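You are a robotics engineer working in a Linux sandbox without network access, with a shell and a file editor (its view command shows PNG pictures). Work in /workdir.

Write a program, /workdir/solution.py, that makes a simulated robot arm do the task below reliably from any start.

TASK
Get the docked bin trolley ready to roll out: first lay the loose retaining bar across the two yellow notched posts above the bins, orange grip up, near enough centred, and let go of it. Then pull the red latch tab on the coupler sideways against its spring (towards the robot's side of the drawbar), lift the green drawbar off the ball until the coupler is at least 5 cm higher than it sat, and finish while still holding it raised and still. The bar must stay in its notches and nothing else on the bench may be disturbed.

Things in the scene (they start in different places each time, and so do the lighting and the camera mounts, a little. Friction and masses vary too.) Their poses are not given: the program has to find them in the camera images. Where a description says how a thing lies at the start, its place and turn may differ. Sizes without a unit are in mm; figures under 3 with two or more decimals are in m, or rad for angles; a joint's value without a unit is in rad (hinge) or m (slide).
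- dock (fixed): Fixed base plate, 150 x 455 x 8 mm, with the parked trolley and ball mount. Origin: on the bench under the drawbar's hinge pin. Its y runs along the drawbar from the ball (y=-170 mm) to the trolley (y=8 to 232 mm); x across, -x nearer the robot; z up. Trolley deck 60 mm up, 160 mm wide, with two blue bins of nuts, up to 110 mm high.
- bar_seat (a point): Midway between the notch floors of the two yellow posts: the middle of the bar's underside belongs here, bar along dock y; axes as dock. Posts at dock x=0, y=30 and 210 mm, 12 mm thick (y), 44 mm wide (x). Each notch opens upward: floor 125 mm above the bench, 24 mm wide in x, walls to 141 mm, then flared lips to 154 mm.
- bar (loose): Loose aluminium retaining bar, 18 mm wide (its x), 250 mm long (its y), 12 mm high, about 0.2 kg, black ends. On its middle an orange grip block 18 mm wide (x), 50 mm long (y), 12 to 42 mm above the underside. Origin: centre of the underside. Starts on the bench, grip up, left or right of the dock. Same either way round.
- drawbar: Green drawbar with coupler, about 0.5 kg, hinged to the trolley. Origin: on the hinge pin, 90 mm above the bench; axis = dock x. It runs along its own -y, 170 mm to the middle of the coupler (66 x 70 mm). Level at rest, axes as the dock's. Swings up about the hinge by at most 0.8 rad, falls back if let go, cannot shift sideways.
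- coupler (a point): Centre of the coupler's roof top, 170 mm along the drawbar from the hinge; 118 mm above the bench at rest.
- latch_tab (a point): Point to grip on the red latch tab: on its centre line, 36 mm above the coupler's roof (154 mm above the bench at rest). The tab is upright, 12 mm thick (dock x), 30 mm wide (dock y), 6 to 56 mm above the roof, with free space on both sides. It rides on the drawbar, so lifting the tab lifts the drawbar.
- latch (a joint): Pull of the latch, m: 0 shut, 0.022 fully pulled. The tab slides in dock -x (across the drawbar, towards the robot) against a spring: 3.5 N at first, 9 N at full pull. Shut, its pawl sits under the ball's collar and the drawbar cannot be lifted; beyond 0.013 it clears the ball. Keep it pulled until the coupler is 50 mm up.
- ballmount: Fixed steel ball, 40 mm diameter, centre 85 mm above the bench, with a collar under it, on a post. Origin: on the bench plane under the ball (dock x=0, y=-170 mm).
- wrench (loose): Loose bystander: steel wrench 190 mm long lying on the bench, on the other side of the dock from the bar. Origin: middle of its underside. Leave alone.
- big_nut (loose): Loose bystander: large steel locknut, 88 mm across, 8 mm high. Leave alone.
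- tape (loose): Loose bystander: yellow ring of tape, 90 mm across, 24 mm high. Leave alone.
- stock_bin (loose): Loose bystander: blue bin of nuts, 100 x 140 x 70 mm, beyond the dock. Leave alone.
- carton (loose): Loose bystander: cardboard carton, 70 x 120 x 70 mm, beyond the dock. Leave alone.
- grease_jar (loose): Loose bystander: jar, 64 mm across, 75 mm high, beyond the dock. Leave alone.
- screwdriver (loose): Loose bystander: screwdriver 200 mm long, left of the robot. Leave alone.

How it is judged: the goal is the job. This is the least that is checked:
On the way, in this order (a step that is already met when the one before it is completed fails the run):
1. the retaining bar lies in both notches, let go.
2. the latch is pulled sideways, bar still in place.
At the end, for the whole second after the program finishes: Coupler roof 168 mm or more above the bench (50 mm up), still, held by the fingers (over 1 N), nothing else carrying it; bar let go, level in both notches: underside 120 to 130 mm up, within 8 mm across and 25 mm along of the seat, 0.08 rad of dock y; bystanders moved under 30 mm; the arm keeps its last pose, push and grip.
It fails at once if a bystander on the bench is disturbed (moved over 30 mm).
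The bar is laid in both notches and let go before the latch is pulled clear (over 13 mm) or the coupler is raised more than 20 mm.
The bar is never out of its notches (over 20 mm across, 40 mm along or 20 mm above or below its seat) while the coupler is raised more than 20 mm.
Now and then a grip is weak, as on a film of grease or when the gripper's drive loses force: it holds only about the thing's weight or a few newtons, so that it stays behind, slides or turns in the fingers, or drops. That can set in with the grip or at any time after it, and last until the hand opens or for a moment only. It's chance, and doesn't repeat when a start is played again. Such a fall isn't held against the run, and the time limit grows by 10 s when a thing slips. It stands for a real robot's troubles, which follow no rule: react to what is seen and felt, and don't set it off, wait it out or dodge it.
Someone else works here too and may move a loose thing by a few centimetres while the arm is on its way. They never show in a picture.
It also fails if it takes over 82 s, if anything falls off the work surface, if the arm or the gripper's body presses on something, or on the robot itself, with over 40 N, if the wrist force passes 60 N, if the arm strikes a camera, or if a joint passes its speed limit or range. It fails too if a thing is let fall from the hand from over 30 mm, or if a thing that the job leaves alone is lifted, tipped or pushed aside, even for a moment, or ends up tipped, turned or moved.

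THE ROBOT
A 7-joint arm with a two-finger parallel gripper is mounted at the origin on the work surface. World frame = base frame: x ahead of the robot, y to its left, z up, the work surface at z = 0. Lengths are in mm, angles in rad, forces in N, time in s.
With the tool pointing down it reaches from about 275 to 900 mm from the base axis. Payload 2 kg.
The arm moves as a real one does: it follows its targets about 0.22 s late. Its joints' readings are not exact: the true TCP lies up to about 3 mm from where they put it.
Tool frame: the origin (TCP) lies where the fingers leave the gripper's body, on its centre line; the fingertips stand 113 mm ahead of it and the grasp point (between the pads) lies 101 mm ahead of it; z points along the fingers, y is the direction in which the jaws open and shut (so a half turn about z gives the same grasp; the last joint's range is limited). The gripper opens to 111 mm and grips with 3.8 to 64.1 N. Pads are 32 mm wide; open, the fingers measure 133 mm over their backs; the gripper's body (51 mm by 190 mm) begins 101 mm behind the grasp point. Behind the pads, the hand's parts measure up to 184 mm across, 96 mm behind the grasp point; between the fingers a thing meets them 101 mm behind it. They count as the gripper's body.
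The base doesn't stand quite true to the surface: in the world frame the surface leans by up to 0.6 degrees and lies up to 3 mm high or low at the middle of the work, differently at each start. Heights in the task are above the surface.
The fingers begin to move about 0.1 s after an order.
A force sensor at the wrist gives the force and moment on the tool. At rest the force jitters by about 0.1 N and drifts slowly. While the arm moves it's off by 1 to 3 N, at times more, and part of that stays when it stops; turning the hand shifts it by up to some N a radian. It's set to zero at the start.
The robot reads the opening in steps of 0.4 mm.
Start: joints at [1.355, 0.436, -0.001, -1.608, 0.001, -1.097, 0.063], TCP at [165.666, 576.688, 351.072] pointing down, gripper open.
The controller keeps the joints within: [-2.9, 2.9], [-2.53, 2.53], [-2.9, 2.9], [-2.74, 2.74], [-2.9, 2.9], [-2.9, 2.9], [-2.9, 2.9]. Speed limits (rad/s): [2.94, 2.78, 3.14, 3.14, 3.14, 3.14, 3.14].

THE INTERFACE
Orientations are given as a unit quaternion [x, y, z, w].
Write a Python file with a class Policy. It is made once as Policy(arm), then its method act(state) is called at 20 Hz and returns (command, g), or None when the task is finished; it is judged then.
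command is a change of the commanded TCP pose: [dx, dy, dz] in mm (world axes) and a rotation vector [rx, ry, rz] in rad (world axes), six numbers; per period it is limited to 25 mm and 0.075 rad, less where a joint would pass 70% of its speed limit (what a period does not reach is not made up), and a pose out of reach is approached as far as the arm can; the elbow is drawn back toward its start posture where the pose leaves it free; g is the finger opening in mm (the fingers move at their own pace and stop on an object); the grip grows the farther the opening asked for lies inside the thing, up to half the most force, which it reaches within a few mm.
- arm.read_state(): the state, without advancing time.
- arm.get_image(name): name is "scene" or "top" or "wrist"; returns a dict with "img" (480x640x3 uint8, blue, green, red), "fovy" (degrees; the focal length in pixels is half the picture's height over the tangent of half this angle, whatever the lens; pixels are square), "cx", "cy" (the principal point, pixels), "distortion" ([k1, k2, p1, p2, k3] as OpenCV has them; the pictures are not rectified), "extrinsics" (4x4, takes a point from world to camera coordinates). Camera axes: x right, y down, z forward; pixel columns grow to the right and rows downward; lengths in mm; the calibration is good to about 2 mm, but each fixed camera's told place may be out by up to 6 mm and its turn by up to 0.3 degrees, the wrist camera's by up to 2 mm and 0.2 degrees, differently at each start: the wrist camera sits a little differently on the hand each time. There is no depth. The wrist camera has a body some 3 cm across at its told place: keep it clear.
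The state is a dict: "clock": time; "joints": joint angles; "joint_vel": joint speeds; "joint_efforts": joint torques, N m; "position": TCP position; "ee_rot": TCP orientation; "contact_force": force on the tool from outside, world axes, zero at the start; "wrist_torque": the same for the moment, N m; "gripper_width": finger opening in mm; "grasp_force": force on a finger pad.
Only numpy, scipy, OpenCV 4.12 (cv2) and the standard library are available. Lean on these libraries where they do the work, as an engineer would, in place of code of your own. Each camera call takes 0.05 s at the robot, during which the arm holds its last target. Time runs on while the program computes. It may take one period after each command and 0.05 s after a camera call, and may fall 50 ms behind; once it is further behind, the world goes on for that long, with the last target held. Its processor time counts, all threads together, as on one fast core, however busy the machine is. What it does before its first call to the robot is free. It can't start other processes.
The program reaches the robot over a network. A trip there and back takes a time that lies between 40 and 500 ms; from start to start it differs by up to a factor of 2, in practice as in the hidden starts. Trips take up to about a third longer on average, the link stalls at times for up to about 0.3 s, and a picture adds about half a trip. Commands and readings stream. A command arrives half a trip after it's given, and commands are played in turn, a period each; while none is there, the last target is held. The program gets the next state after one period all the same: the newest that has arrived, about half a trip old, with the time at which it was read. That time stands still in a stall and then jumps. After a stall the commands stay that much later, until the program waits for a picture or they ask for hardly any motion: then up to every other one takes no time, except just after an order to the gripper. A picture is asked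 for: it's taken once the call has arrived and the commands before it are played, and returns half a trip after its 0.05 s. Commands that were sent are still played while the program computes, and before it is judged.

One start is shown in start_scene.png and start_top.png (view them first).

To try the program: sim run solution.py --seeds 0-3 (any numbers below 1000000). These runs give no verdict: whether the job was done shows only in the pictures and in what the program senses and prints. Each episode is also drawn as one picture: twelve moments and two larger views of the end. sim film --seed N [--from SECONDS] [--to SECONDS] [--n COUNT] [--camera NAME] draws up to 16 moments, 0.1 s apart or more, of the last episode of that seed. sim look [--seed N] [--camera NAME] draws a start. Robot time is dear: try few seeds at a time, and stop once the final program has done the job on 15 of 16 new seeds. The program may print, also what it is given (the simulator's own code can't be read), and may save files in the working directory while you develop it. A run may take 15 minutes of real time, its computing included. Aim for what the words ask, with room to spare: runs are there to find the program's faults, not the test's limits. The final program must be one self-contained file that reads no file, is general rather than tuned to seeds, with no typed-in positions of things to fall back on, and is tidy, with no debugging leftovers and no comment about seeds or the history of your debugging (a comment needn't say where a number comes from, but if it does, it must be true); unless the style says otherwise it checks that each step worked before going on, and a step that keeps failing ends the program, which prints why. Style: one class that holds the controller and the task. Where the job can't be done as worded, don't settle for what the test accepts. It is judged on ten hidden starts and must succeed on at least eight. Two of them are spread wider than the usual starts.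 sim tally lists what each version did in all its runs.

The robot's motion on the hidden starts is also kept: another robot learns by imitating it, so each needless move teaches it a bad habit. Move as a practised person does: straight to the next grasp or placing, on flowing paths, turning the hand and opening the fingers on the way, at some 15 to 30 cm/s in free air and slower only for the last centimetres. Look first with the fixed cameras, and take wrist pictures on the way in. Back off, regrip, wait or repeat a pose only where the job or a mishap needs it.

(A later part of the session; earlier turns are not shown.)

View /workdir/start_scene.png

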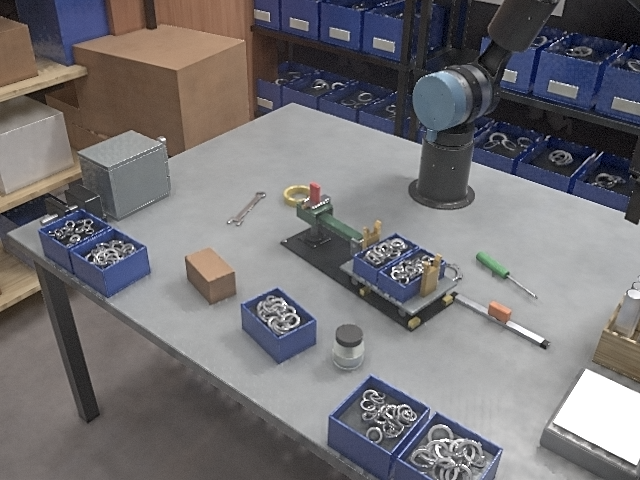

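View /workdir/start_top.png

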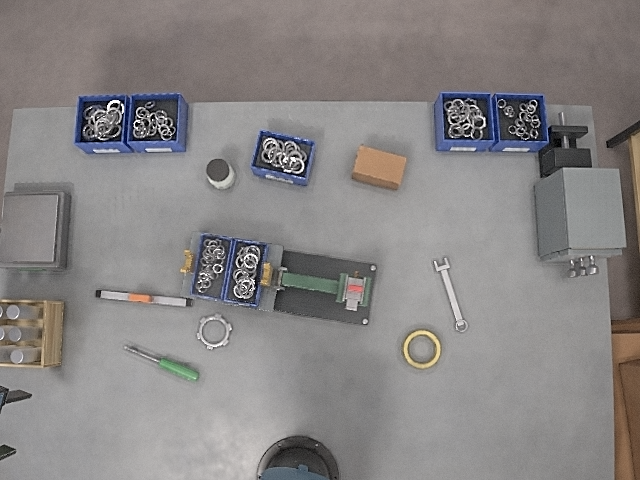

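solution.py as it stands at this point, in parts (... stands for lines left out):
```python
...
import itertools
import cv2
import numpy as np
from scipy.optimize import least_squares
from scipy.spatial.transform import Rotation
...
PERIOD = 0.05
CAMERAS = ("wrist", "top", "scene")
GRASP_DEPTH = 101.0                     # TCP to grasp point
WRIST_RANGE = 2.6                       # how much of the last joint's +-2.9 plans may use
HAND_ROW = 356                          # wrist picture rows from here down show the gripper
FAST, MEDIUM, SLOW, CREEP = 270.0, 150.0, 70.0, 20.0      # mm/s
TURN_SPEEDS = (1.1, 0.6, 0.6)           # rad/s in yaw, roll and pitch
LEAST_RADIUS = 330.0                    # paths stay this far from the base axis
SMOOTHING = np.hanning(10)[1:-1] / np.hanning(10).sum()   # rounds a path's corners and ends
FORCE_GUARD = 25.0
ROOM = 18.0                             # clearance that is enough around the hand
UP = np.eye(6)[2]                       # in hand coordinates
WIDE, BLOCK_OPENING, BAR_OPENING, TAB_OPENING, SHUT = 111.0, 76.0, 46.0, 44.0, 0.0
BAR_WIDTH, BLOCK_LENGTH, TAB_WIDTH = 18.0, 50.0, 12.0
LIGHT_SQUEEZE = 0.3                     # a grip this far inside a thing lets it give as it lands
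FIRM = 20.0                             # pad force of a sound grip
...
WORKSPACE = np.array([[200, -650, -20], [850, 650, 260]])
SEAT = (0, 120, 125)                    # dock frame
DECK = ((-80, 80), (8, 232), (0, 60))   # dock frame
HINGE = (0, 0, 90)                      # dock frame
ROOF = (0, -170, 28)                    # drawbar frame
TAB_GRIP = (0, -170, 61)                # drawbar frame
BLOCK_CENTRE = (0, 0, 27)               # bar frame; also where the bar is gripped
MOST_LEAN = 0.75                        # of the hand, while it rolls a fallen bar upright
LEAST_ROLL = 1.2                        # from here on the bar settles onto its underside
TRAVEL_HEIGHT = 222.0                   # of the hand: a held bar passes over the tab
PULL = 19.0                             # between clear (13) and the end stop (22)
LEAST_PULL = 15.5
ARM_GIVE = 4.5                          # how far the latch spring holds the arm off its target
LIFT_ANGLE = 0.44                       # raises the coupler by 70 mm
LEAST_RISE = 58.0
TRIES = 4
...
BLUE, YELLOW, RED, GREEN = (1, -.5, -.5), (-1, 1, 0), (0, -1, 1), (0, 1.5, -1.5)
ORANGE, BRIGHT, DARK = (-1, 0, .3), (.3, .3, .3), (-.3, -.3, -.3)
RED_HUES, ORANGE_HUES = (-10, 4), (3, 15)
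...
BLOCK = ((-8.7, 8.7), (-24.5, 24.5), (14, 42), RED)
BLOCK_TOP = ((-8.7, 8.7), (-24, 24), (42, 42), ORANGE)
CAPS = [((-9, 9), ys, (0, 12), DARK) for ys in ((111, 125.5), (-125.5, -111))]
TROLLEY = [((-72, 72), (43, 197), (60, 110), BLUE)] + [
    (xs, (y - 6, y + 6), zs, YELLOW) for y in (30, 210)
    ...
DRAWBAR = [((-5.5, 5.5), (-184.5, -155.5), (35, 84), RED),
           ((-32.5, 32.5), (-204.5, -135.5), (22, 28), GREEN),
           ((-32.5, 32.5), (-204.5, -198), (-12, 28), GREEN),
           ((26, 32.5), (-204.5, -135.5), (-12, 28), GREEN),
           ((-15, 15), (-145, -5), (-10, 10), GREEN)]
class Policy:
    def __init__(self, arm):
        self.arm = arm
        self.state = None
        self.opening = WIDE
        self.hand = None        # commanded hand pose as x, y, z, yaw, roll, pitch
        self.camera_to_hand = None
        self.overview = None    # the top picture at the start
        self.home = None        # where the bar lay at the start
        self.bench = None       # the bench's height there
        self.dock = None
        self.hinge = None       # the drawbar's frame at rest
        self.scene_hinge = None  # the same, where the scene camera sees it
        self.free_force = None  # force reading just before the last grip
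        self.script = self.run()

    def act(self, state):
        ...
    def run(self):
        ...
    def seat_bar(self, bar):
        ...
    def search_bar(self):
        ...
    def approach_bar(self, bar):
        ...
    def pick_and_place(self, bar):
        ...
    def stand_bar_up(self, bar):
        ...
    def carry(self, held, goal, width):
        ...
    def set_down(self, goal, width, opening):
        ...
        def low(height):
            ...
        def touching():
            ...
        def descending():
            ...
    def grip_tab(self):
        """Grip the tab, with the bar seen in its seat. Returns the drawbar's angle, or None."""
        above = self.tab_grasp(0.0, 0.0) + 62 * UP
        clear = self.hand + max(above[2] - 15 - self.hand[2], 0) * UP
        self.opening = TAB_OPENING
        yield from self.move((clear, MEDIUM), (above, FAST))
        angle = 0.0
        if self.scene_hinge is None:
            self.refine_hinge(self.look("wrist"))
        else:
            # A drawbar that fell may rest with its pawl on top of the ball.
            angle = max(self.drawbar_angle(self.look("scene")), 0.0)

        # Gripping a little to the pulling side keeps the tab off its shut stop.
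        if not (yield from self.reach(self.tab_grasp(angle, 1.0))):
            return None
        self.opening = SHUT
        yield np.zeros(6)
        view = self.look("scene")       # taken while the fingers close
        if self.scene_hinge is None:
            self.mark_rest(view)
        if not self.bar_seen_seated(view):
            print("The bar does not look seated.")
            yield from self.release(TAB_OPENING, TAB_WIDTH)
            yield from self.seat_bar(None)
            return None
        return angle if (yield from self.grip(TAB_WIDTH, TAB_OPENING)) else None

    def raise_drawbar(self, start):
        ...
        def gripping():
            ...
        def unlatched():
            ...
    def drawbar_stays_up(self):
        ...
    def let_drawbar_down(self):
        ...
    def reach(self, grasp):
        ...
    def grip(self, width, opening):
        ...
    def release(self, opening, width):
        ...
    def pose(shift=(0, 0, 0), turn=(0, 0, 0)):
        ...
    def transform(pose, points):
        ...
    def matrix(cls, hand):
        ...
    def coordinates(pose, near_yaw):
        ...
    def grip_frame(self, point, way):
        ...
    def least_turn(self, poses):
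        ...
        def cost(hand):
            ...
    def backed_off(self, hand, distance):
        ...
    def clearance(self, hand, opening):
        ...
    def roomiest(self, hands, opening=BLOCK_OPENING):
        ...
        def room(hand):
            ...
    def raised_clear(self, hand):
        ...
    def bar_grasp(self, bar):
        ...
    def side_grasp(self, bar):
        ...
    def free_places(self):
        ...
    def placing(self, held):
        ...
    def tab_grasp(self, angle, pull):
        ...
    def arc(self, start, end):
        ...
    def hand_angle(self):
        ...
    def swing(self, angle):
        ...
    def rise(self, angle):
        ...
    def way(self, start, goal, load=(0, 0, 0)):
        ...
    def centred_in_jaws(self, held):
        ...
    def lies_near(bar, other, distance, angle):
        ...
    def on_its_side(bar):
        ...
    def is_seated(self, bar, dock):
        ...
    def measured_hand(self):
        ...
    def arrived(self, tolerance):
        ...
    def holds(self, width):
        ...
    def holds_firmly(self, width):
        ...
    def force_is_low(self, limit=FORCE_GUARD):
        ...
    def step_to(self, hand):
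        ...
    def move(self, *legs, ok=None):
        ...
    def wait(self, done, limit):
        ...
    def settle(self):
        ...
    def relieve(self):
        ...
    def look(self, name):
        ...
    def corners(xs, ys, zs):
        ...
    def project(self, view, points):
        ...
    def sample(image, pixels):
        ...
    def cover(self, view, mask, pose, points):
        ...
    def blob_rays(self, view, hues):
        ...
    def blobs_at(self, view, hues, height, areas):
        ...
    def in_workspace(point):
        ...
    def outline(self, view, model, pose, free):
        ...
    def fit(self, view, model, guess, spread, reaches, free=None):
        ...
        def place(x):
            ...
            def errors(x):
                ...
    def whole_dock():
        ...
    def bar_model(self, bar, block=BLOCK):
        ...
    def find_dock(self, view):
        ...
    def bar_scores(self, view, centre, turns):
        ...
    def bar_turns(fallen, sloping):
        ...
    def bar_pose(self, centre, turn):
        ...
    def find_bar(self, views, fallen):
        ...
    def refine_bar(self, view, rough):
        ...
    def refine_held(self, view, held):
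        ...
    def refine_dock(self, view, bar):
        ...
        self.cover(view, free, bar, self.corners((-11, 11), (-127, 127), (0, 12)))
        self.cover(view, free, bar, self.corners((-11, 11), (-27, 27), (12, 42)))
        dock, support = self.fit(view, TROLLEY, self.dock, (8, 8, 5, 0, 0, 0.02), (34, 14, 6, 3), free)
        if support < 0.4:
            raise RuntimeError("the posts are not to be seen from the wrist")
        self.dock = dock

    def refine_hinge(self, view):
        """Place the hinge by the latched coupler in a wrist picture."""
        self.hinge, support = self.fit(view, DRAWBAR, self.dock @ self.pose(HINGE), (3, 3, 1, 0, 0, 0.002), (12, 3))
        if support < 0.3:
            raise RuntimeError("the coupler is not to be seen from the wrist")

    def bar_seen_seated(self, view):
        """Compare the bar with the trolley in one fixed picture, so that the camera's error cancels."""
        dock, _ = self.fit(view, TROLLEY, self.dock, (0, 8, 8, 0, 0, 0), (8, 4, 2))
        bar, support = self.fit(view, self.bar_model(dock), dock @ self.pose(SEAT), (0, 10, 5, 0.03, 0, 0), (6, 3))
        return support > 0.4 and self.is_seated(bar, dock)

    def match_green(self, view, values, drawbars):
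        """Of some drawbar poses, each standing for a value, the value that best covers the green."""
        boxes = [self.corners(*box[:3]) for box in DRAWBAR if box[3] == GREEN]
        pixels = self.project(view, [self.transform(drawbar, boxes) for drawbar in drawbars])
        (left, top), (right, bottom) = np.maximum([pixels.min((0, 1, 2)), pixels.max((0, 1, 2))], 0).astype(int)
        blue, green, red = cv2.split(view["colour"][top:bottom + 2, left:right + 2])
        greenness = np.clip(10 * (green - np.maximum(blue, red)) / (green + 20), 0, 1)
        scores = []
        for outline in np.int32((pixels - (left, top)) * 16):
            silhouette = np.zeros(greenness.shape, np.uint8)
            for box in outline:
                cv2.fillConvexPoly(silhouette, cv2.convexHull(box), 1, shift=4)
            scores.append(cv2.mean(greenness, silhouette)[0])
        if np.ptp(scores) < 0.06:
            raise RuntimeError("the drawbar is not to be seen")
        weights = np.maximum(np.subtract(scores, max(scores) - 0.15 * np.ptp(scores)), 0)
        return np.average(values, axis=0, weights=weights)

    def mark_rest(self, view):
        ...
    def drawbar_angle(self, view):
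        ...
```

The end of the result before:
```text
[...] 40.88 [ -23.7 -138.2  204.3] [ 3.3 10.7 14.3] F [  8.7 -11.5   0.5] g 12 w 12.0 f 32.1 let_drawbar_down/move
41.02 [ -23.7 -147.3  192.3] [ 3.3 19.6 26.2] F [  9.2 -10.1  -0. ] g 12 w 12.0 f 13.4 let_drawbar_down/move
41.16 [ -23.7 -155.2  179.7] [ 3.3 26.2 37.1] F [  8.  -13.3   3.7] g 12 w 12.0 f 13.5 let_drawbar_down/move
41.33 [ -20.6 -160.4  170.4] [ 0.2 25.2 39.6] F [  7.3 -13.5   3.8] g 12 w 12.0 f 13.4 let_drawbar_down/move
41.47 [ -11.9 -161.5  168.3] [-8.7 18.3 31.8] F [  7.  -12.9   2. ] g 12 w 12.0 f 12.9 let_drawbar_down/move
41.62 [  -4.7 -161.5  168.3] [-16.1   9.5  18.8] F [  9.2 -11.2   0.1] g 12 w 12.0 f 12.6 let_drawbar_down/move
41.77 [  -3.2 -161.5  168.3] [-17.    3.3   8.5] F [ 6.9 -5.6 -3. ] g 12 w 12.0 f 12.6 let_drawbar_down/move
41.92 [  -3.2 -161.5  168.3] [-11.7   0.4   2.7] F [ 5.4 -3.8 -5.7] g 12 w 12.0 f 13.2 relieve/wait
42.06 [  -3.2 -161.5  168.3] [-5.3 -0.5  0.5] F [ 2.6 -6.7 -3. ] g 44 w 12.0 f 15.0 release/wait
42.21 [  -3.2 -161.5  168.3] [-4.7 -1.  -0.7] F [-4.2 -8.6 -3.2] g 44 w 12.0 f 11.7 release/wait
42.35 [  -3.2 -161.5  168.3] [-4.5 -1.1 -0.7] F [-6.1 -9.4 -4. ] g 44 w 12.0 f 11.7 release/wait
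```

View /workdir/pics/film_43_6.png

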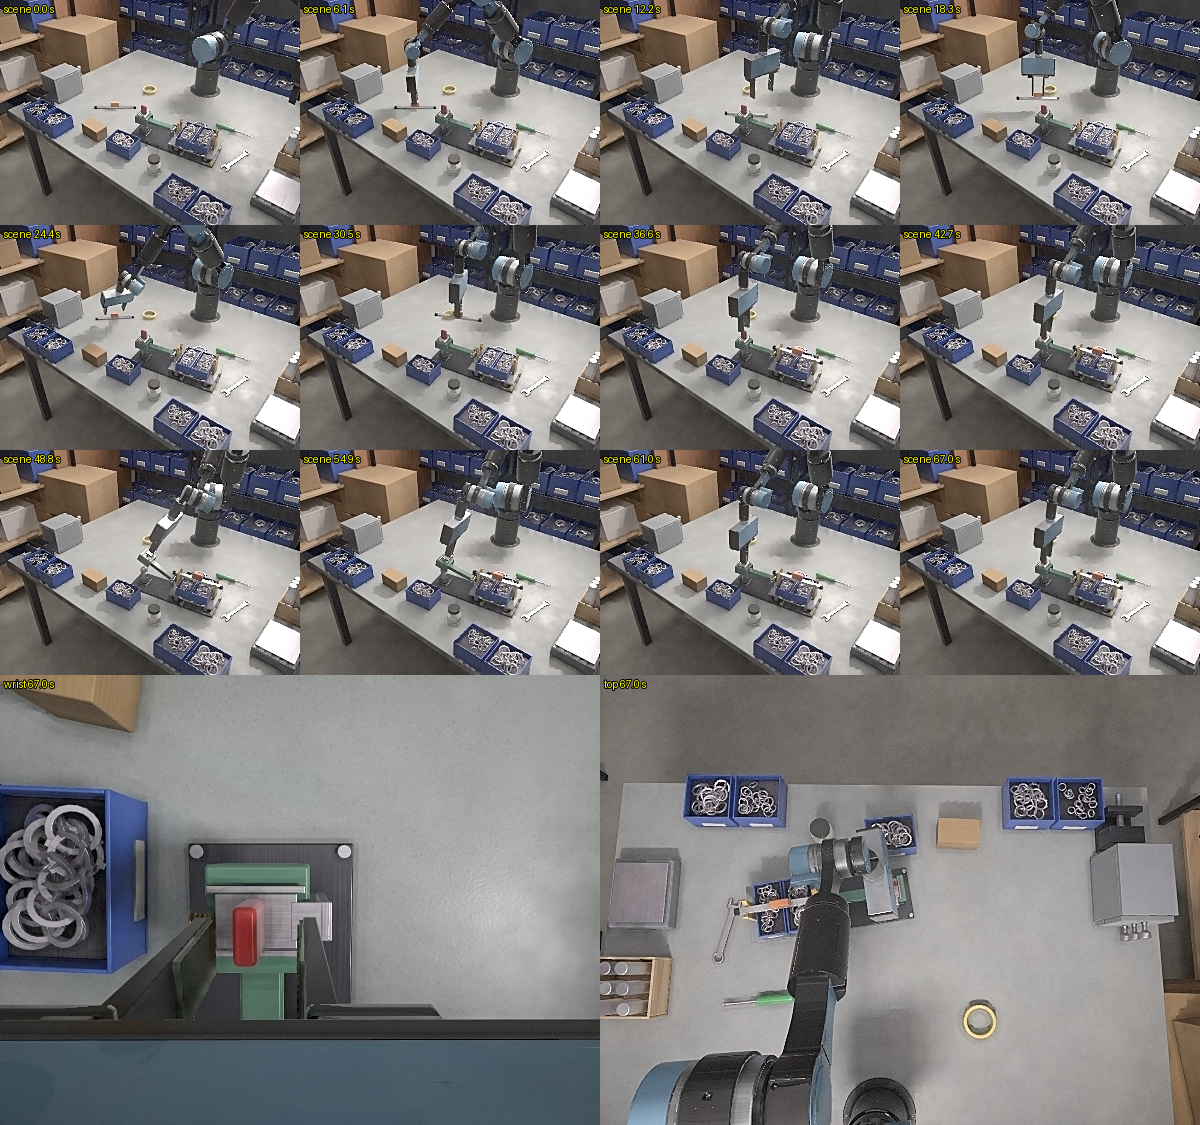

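```bash
cd /workdir && cat > dev/t20.py <<'E'
exec(open('/workdir/dev/off.py').read())
d=pickle.load(open(sys.argv[1],'rb'))
p=P(Arm());p.verbose=False;p.camera_to_hand=d['c2h'];p.dock=d['dock']
p.hinge=[f[4] for f in d['fits'] if f[1]=='refine_hinge'][0]
i0=[f[0] for f in d['fits'] if f[1]=='bar_seen_seated'][0]
L=[]
for i in (i0,i0+1):
    n,v,st,k=d['pics'][i];v=p.see(n,v,st)
    if i==i0:p.mark_rest(v);print(desc(np.linalg.inv(p.hinge)@p.scene_hinge))
    a=p.drawbar_angle(v);print(n,np.degrees(a))
    c=p.project(v,p.transform(p.hinge,[(0,-110,30)]))[0].astype(int)
    K=6;x0,y0=c[0]-70,c[1]-55
    base=cv2.resize(v['img'][y0:y0+110,x0:x0+140],None,fx=K,fy=K,interpolation=cv2.INTER_CUBIC)
    b,g,r=cv2.split(v['colour'][y0:y0+110,x0:x0+140]);gr=np.clip(10*(g-np.maximum(b,r))/(g+20),0,1)
    gr=cv2.cvtColor(cv2.resize(np.uint8(gr*255),None,fx=K,fy=K,interpolation=0),cv2.COLOR_GRAY2BGR)
    for im in (base,gr):
      for ang,col in ((a,(0,0,255)),(0.44 if i>i0 else 0,(255,0,255))):
        for box in DRAWBAR:
            px=p.project(v,p.transform(p.scene_hinge@p.swing(ang),p.corners(*box[:3])))
            cv2.polylines(im,[cv2.convexHull(np.int32((px-(x0,y0)+.5)*K))],True,col,1)
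      L.append(im)
sheet(L,'/workdir/pics/t.png',2,1)
E
python3 dev/t20.py data/r_1799218963_14.pkl
```

View /workdir/pics/t.png

```text
[ 0.    0.21  1.51 -0.    0.59  0.  ]
scene 0.002051297094394879
scene 20.192597815621415
```

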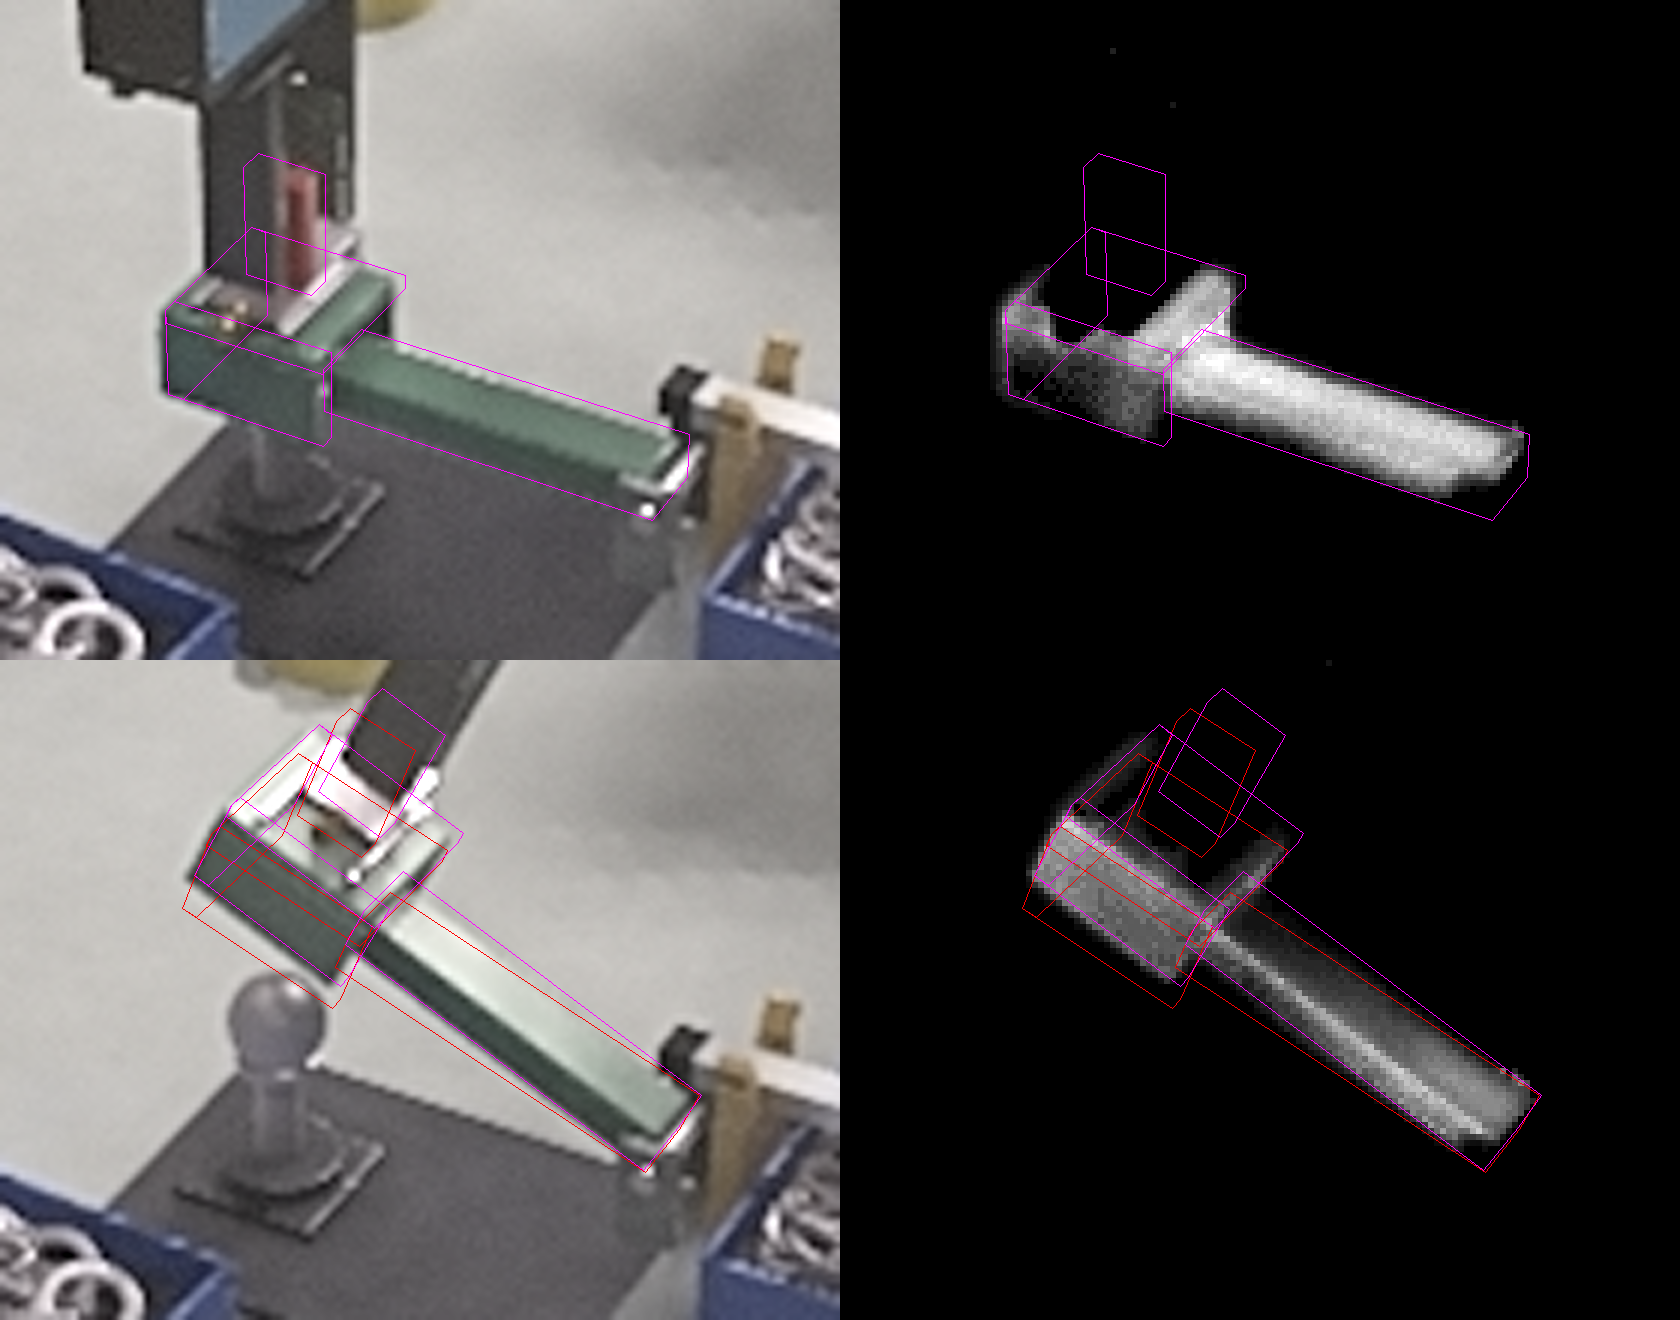

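```bash
cd /workdir && cp solution.py dev/solution_before_edge.py && python3 - <<'E'
exec(open('dev/ed.py').read())
s=open('solution.py').read()
i=s.index("    def bar_seen_seated(")
s=s[:i]+'''    def dock_in_scene(self, view):
        """The dock where the scene camera sees it: measuring from there cancels that camera's error."""
        return self.fit(view, TROLLEY, self.dock, (0, 8, 8, 0, 0, 0), (8, 4, 2))[0]

    def bar_seen_seated(self, view, dock):
        bar, support = self.fit(view, self.bar_model(dock), dock @ self.pose(SEAT), (0, 10, 5, 0.03, 0, 0), (6, 3))
        return support > 0.4 and self.is_seated(bar, dock)

    def drawbar_angle(self, view):
        """The drawbar's swing, by the lower edge of its green flank; its top may be lost in glare."""
        side = np.sign((np.linalg.inv(self.scene_hinge) @ view["camera"])[0, 3])
        edge = np.r_[self.corners((side * 15,), np.linspace(-110, -50, 12), (-10,)),
                     self.corners((side * 32.5,), np.linspace(-198, -142, 12), (-12,))]
        heights = np.linspace(-9, 9, 10)
        band = (edge[:, None] + np.outer(heights, (0, 0, 1))).reshape(-1, 3)
        angles = np.arange(-0.2, 0.7, 0.005)
        pixels = self.project(view, [self.transform(self.scene_hinge @ self.swing(angle), band) for angle in angles])
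        blue, green, red = cv2.split(self.sample(view["colour"], pixels))
        greenness = np.clip(10 * (green - np.maximum(blue, red)) / (green + 20), 0, 0.4)
        steps = 2 * np.mean(greenness * np.tile(np.sign(heights), len(edge)), axis=1)
        if steps.max() < 0.05:
            raise RuntimeError("the drawbar is not to be seen")
        return np.average(angles, weights=np.maximum(steps - 0.8 * steps.max(), 0))
'''
a='''        if self.scene_hinge is None:
            self.mark_rest(view)
        if not self.bar_seen_seated(view):
'''
b='''        dock = self.dock_in_scene(view)
        if self.scene_hinge is None:
            self.scene_hinge = dock @ self.pose(HINGE)
            self.scene_hinge = self.scene_hinge @ self.swing(self.drawbar_angle(view))
        if not self.bar_seen_seated(view, dock):
'''
assert a in s
open('solution.py','w').write(s.replace(a,b))
E
cat > dev/t21.py <<'E'
exec(open('/workdir/dev/off.py').read())
import importlib.util
sp=importlib.util.spec_from_file_location('o','/workdir/dev/solution_before_edge.py');O=importlib.util.module_from_spec(sp);sp.loader.exec_module(O)
for f in sorted(glob.glob('/workdir/data/r_*.pkl')):
    d=pickle.load(open(f,'rb'))
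    h=[x for x in d['fits'] if x[1]=='refine_hinge']
    if not h: continue
    sc=[i for i,x in enumerate(d['pics']) if x[0]=='scene' and i>h[0][0]]
    if len(sc)<2: continue
    p=P(Arm());p.verbose=False;p.camera_to_hand=d['c2h'];p.dock=d['dock'];p.hinge=h[0][4]
    o=O.Policy(None);o.hinge=p.hinge
    out=[]
    for i in sc:
        n,v,st,k=d['pics'][i];v=p.see(n,v,st)
        if i==sc[0]:
            p.scene_hinge=p.dock_in_scene(v)@p.pose(HINGE);a=p.drawbar_angle(v);p.scene_hinge=p.scene_hinge@p.swing(a);o.mark_rest(v);out.append('rest %.1f |'%np.degrees(a));continue
        p.hand=d['log'][min(k,len(d['log'])-1)][1]
        t=time.process_time();a=p.drawbar_angle(v);t=time.process_time()-t
        out.append('%.1f/%.1f(%.0f)'%tuple(np.degrees([a,o.drawbar_angle(v),p.hand_angle()])))
    print(f[-18:],*out[:7],'%.0fms'%(t*1e3))
E
python3 dev/t21.py
```

```text
1799217982_347.pkl rest 3.4 | 13.1/14.2(0) 29ms
1799218111_342.pkl rest -1.2 | -0.0/0.0(24) -0.0/0.0(0) 28.1/25.6(25) 20ms
1799218114_342.pkl rest 0.6 | 14.0/14.2(25) 14.2/14.3(25) -0.0/0.0(0) 24.4/24.0(25) 13ms
1799218121_410.pkl rest 0.4 | 15.2/14.8(25) 15.7/15.8(25) 0.0/0.1(0) 25.2/26.7(25) 16ms
1799218402_279.pkl rest -2.0 | 24.8/24.4(25) 13ms
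1799218402_834.pkl rest -0.7 | 24.9/26.3(25) 19ms
1799218425_362.pkl rest 2.7 | 25.3/25.3(25) 15ms
r_1799218428_1.pkl rest -2.7 | 24.6/25.1(25) 17ms
1799218432_506.pkl rest -0.8 | 25.4/24.2(25) 17ms
1799218448_536.pkl rest -0.2 | 25.3/23.3(25) 23ms
1799218449_800.pkl rest -2.1 | 25.6/25.8(25) 14ms
1799218721_761.pkl rest -3.7 | 25.3/24.7(25) 13ms
1799218746_861.pkl rest -3.1 | 24.8/25.2(25) 15ms
_1799218776_13.pkl rest -1.6 | 25.6/25.0(25) 17ms
1799218883_410.pkl rest 0.7 | -0.2/0.2(18) -0.1/0.1(0) -0.1/0.0(0) 25.2/26.6(25) 15ms
_1799218963_14.pkl rest 4.5 | 20.5/20.2(25) 20.7/20.3(25) -0.0/0.2(0) 0.3/0.1(0) 20.2/19.9(25) 20.3/19.9(25) 14ms
```

```bash
cd /workdir && cat > dev/t22.py <<'E'
exec(open('/workdir/dev/off.py').read())
L=[]
for f in ['1799218963_14','1799218111_342','1799217982_347','1799218721_761','1799218425_362','1799218448_536']:
    d=pickle.load(open('/workdir/data/r_%s.pkl'%f,'rb'))
    h=[x for x in d['fits'] if x[1]=='refine_hinge']
    sc=[i for i,x in enumerate(d['pics']) if x[0]=='scene' and i>h[0][0]]
    p=P(Arm());p.verbose=False;p.camera_to_hand=d['c2h'];p.dock=d['dock'];p.hinge=h[0][4]
    for i,ang in ((sc[0],0),(sc[1] if '963' in f else sc[-1],.44)):
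        n,v,st,k=d['pics'][i];v=p.see(n,v,st)
        if ang==0: H=p.dock_in_scene(v)@p.pose(HINGE);print(desc(np.linalg.inv(p.hinge)@H))
        c=p.project(v,p.transform(p.hinge,[(0,-110,20)]))[0].astype(int)
        K=4;x0,y0=c[0]-60,c[1]-50
        base=cv2.resize(v['img'][y0:y0+90,x0:x0+120],None,fx=K,fy=K,interpolation=cv2.INTER_CUBIC)
        b,g,r=cv2.split(v['colour'][y0:y0+90,x0:x0+120]);gr=np.clip(5*(g-r)/(g+20),0,1)
        gr=cv2.cvtColor(cv2.resize(np.uint8(gr*255),None,fx=K,fy=K,interpolation=0),cv2.COLOR_GRAY2BGR)
        for im in (base,gr):
          for HH,col in ((H,(255,0,255)),(p.hinge,(0,255,255))):
            for e in ([(15,-110,-10),(15,-50,-10)],[(32.5,-198,-12),(32.5,-142,-12)]):
              px=p.project(v,p.transform(HH@p.swing(ang),e))
              cv2.polylines(im,[np.int32((px-(x0,y0)+.5)*K)],False,col,1)
          L.append(im)
sheet(L,'/workdir/pics/t.png',4,1)
E
python3 dev/t22.py
```

View /workdir/pics/t.png

```text
[ 0.27 -3.89 -0.95 -0.01  0.    0.  ]
[ 0.46 -7.05  0.83  0.02  0.    0.  ]
[-0.07 -1.25 -3.1  -0.01  0.    0.  ]
[3.74 6.23 6.97 0.08 0.   0.  ]
[2.27 1.73 2.43 0.07 0.   0.  ]
[ 0.28  5.24 -1.36 -0.01  0.    0.  ]
```

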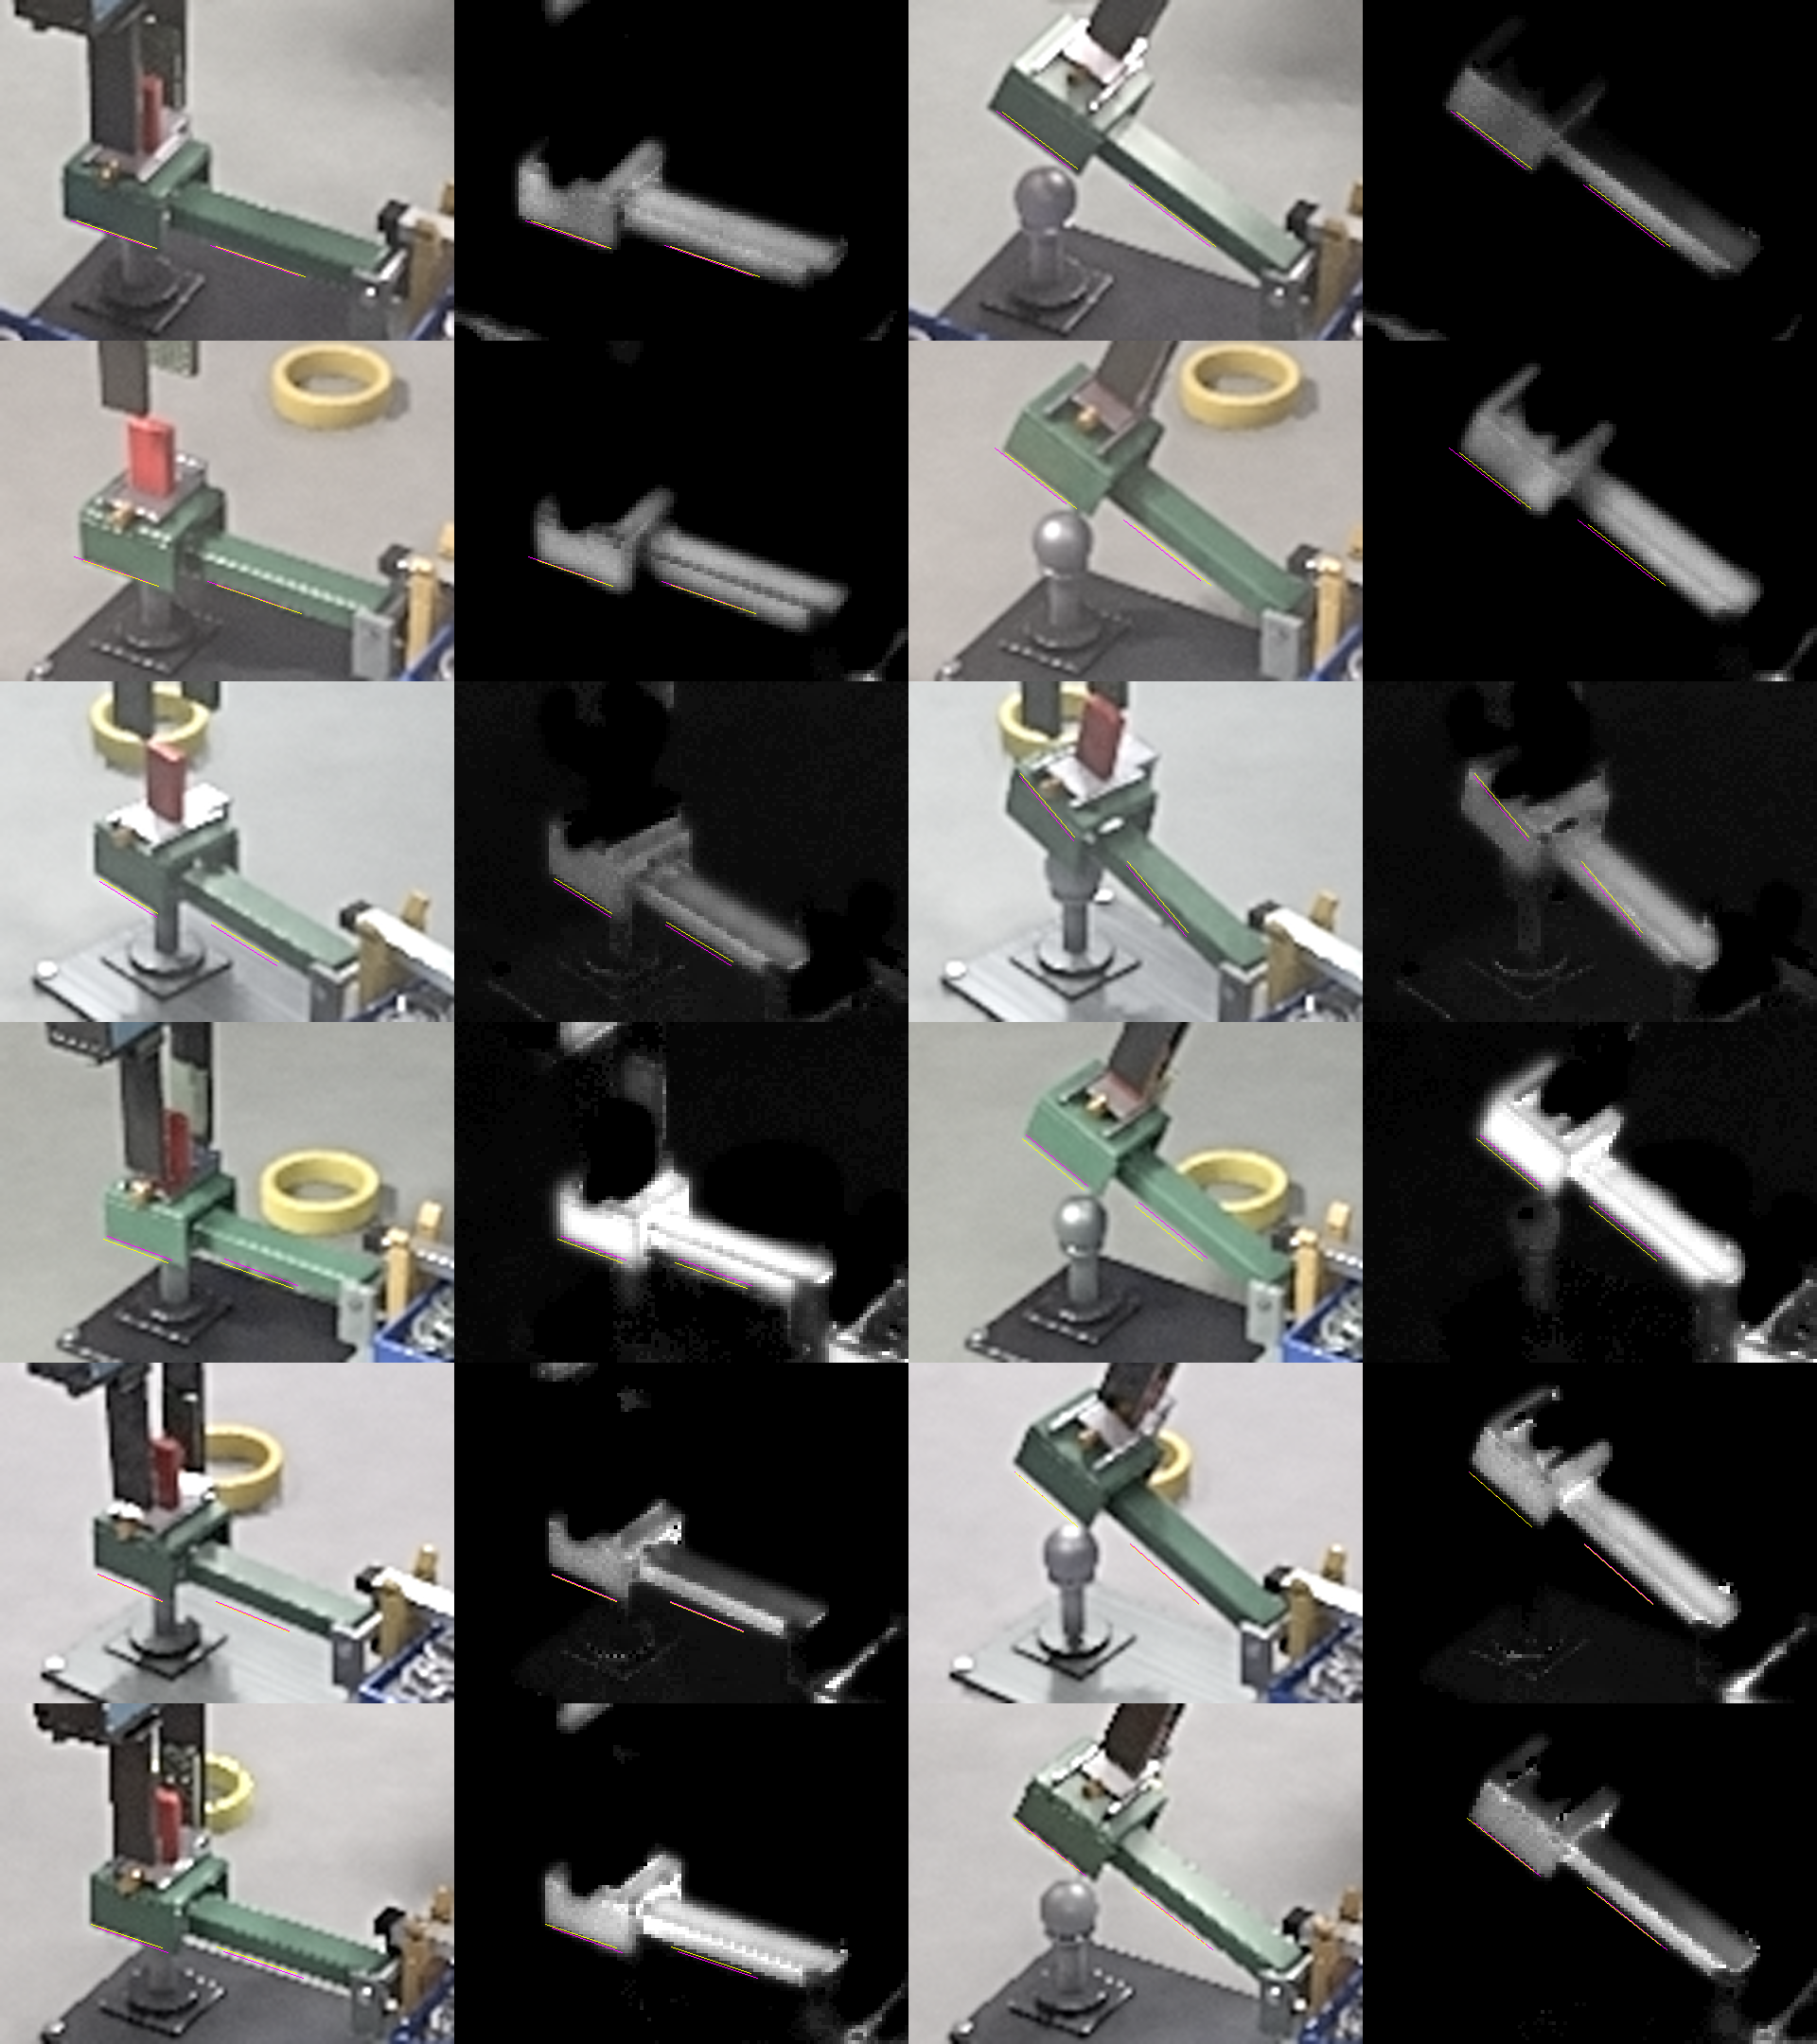

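```bash
cd /workdir && cp dev/solution_before_edge.py solution.py && python3 - <<'E'
s=open('solution.py').read()
i=s.index("    def match_green(")
s=s[:i]+'''    def drawbar_angle(self, view):
        """The drawbar's swing, by the lower edge of its green flank; its top may be lost in glare."""
        side = np.sign((np.linalg.inv(self.hinge) @ view["camera"])[0, 3])
        edge = np.r_[self.corners((side * 15,), np.linspace(-110, -50, 12), (-10,)),
                     self.corners((side * 32.5,), np.linspace(-195, -145, 12), (-12,))]
        heights = np.linspace(-9, 9, 10)
        band = (edge[:, None] + np.outer(heights, (0, 0, 1))).reshape(-1, 3)
        angles = np.arange(-0.2, 0.7, 0.005)
        pixels = self.project(view, [self.transform(self.hinge @ self.swing(angle), band) for angle in angles])
        _, green, red = cv2.split(self.sample(view["colour"], pixels))
        greenness = np.maximum(green - red, 0) / (green + 20)
        steps = 2 * np.mean(greenness * np.tile(np.sign(heights), len(edge)), axis=1)
        if steps.max() < 0.01:
            raise RuntimeError("the drawbar is not to be seen")
        return np.average(angles, weights=np.maximum(steps - 0.8 * steps.max(), 0)) - (self.rest_angle or 0.0)
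'''
for a,b in [('''        if self.scene_hinge is None:
            self.mark_rest(view)
''','''        if self.rest_angle is None:
            self.rest_angle = self.drawbar_angle(view)
'''),('''        if self.scene_hinge is None:
            self.refine_hinge''','''        if self.rest_angle is None:
            self.refine_hinge'''),('''        self.scene_hinge = None  # the same, where the scene camera sees it
''','''        self.rest_angle = None  # what the scene camera makes of the latched drawbar's angle
''')]:
    assert a in s; s=s.replace(a,b)
open('solution.py','w').write(s)
E
grep -n scene_hinge solution.py
sed -i 's/p.scene_hinge=p.dock_in_scene(v)@p.pose(HINGE);a=p.drawbar_angle(v);p.scene_hinge=p.scene_hinge@p.swing(a)/a=p.rest_angle=p.drawbar_angle(v)/' dev/t21.py
sed -i 's/^        if steps.max() < 0.01:/        self.dbg=steps.max()\n&/' solution.py; sed -i "s/'%.0fms'%(t\*1e3)/'%.0fms step %.3f'%(t*1e3,p.dbg)/" dev/t21.py; python3 dev/t21.py; sed -i '/self.dbg=/d' solution.py
```

```text
1799217982_347.pkl rest 1.2 | 14.1/14.2(0) 26ms step 0.044
1799218111_342.pkl rest 0.6 | -0.0/0.0(24) -0.1/0.0(0) 26.6/25.6(25) 17ms step 0.067
1799218114_342.pkl rest 3.3 | 19.1/14.2(25) 19.2/14.3(25) -0.0/0.0(0) 29.1/24.0(25) 14ms step 0.073
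1799218121_410.pkl rest 0.3 | 16.1/14.8(25) 16.8/15.8(25) -0.0/0.1(0) 27.4/26.7(25) 13ms step 0.040
1799218402_279.pkl rest 1.4 | 26.0/24.4(25) 17ms step 0.108
1799218402_834.pkl rest 4.3 | 27.1/26.3(25) 17ms step 0.059
1799218425_362.pkl rest 3.5 | 25.3/25.3(25) 16ms step 0.073
r_1799218428_1.pkl rest 2.2 | 27.1/25.1(25) 13ms step 0.075
1799218432_506.pkl rest 2.7 | 25.8/24.2(25) 14ms step 0.101
1799218448_536.pkl rest 1.0 | 26.1/23.3(25) 17ms step 0.078
1799218449_800.pkl rest -1.6 | 27.2/25.8(25) 15ms step 0.103
1799218721_761.pkl rest 1.4 | 26.2/24.7(25) 11ms step 0.098
1799218746_861.pkl rest -4.0 | 26.2/25.2(25) 14ms step 0.121
_1799218776_13.pkl rest 5.8 | 26.1/25.0(25) 16ms step 0.066
1799218883_410.pkl rest 0.5 | -0.2/0.2(18) -0.1/0.1(0) -0.1/0.0(0) 27.2/26.6(25) 13ms step 0.040
_1799218963_14.pkl rest 0.7 | 24.5/20.2(25) 24.7/20.3(25) 0.1/0.2(0) 0.0/0.1(0) 24.3/19.9(25) 24.5/19.9(25) 15ms step 0.063
```

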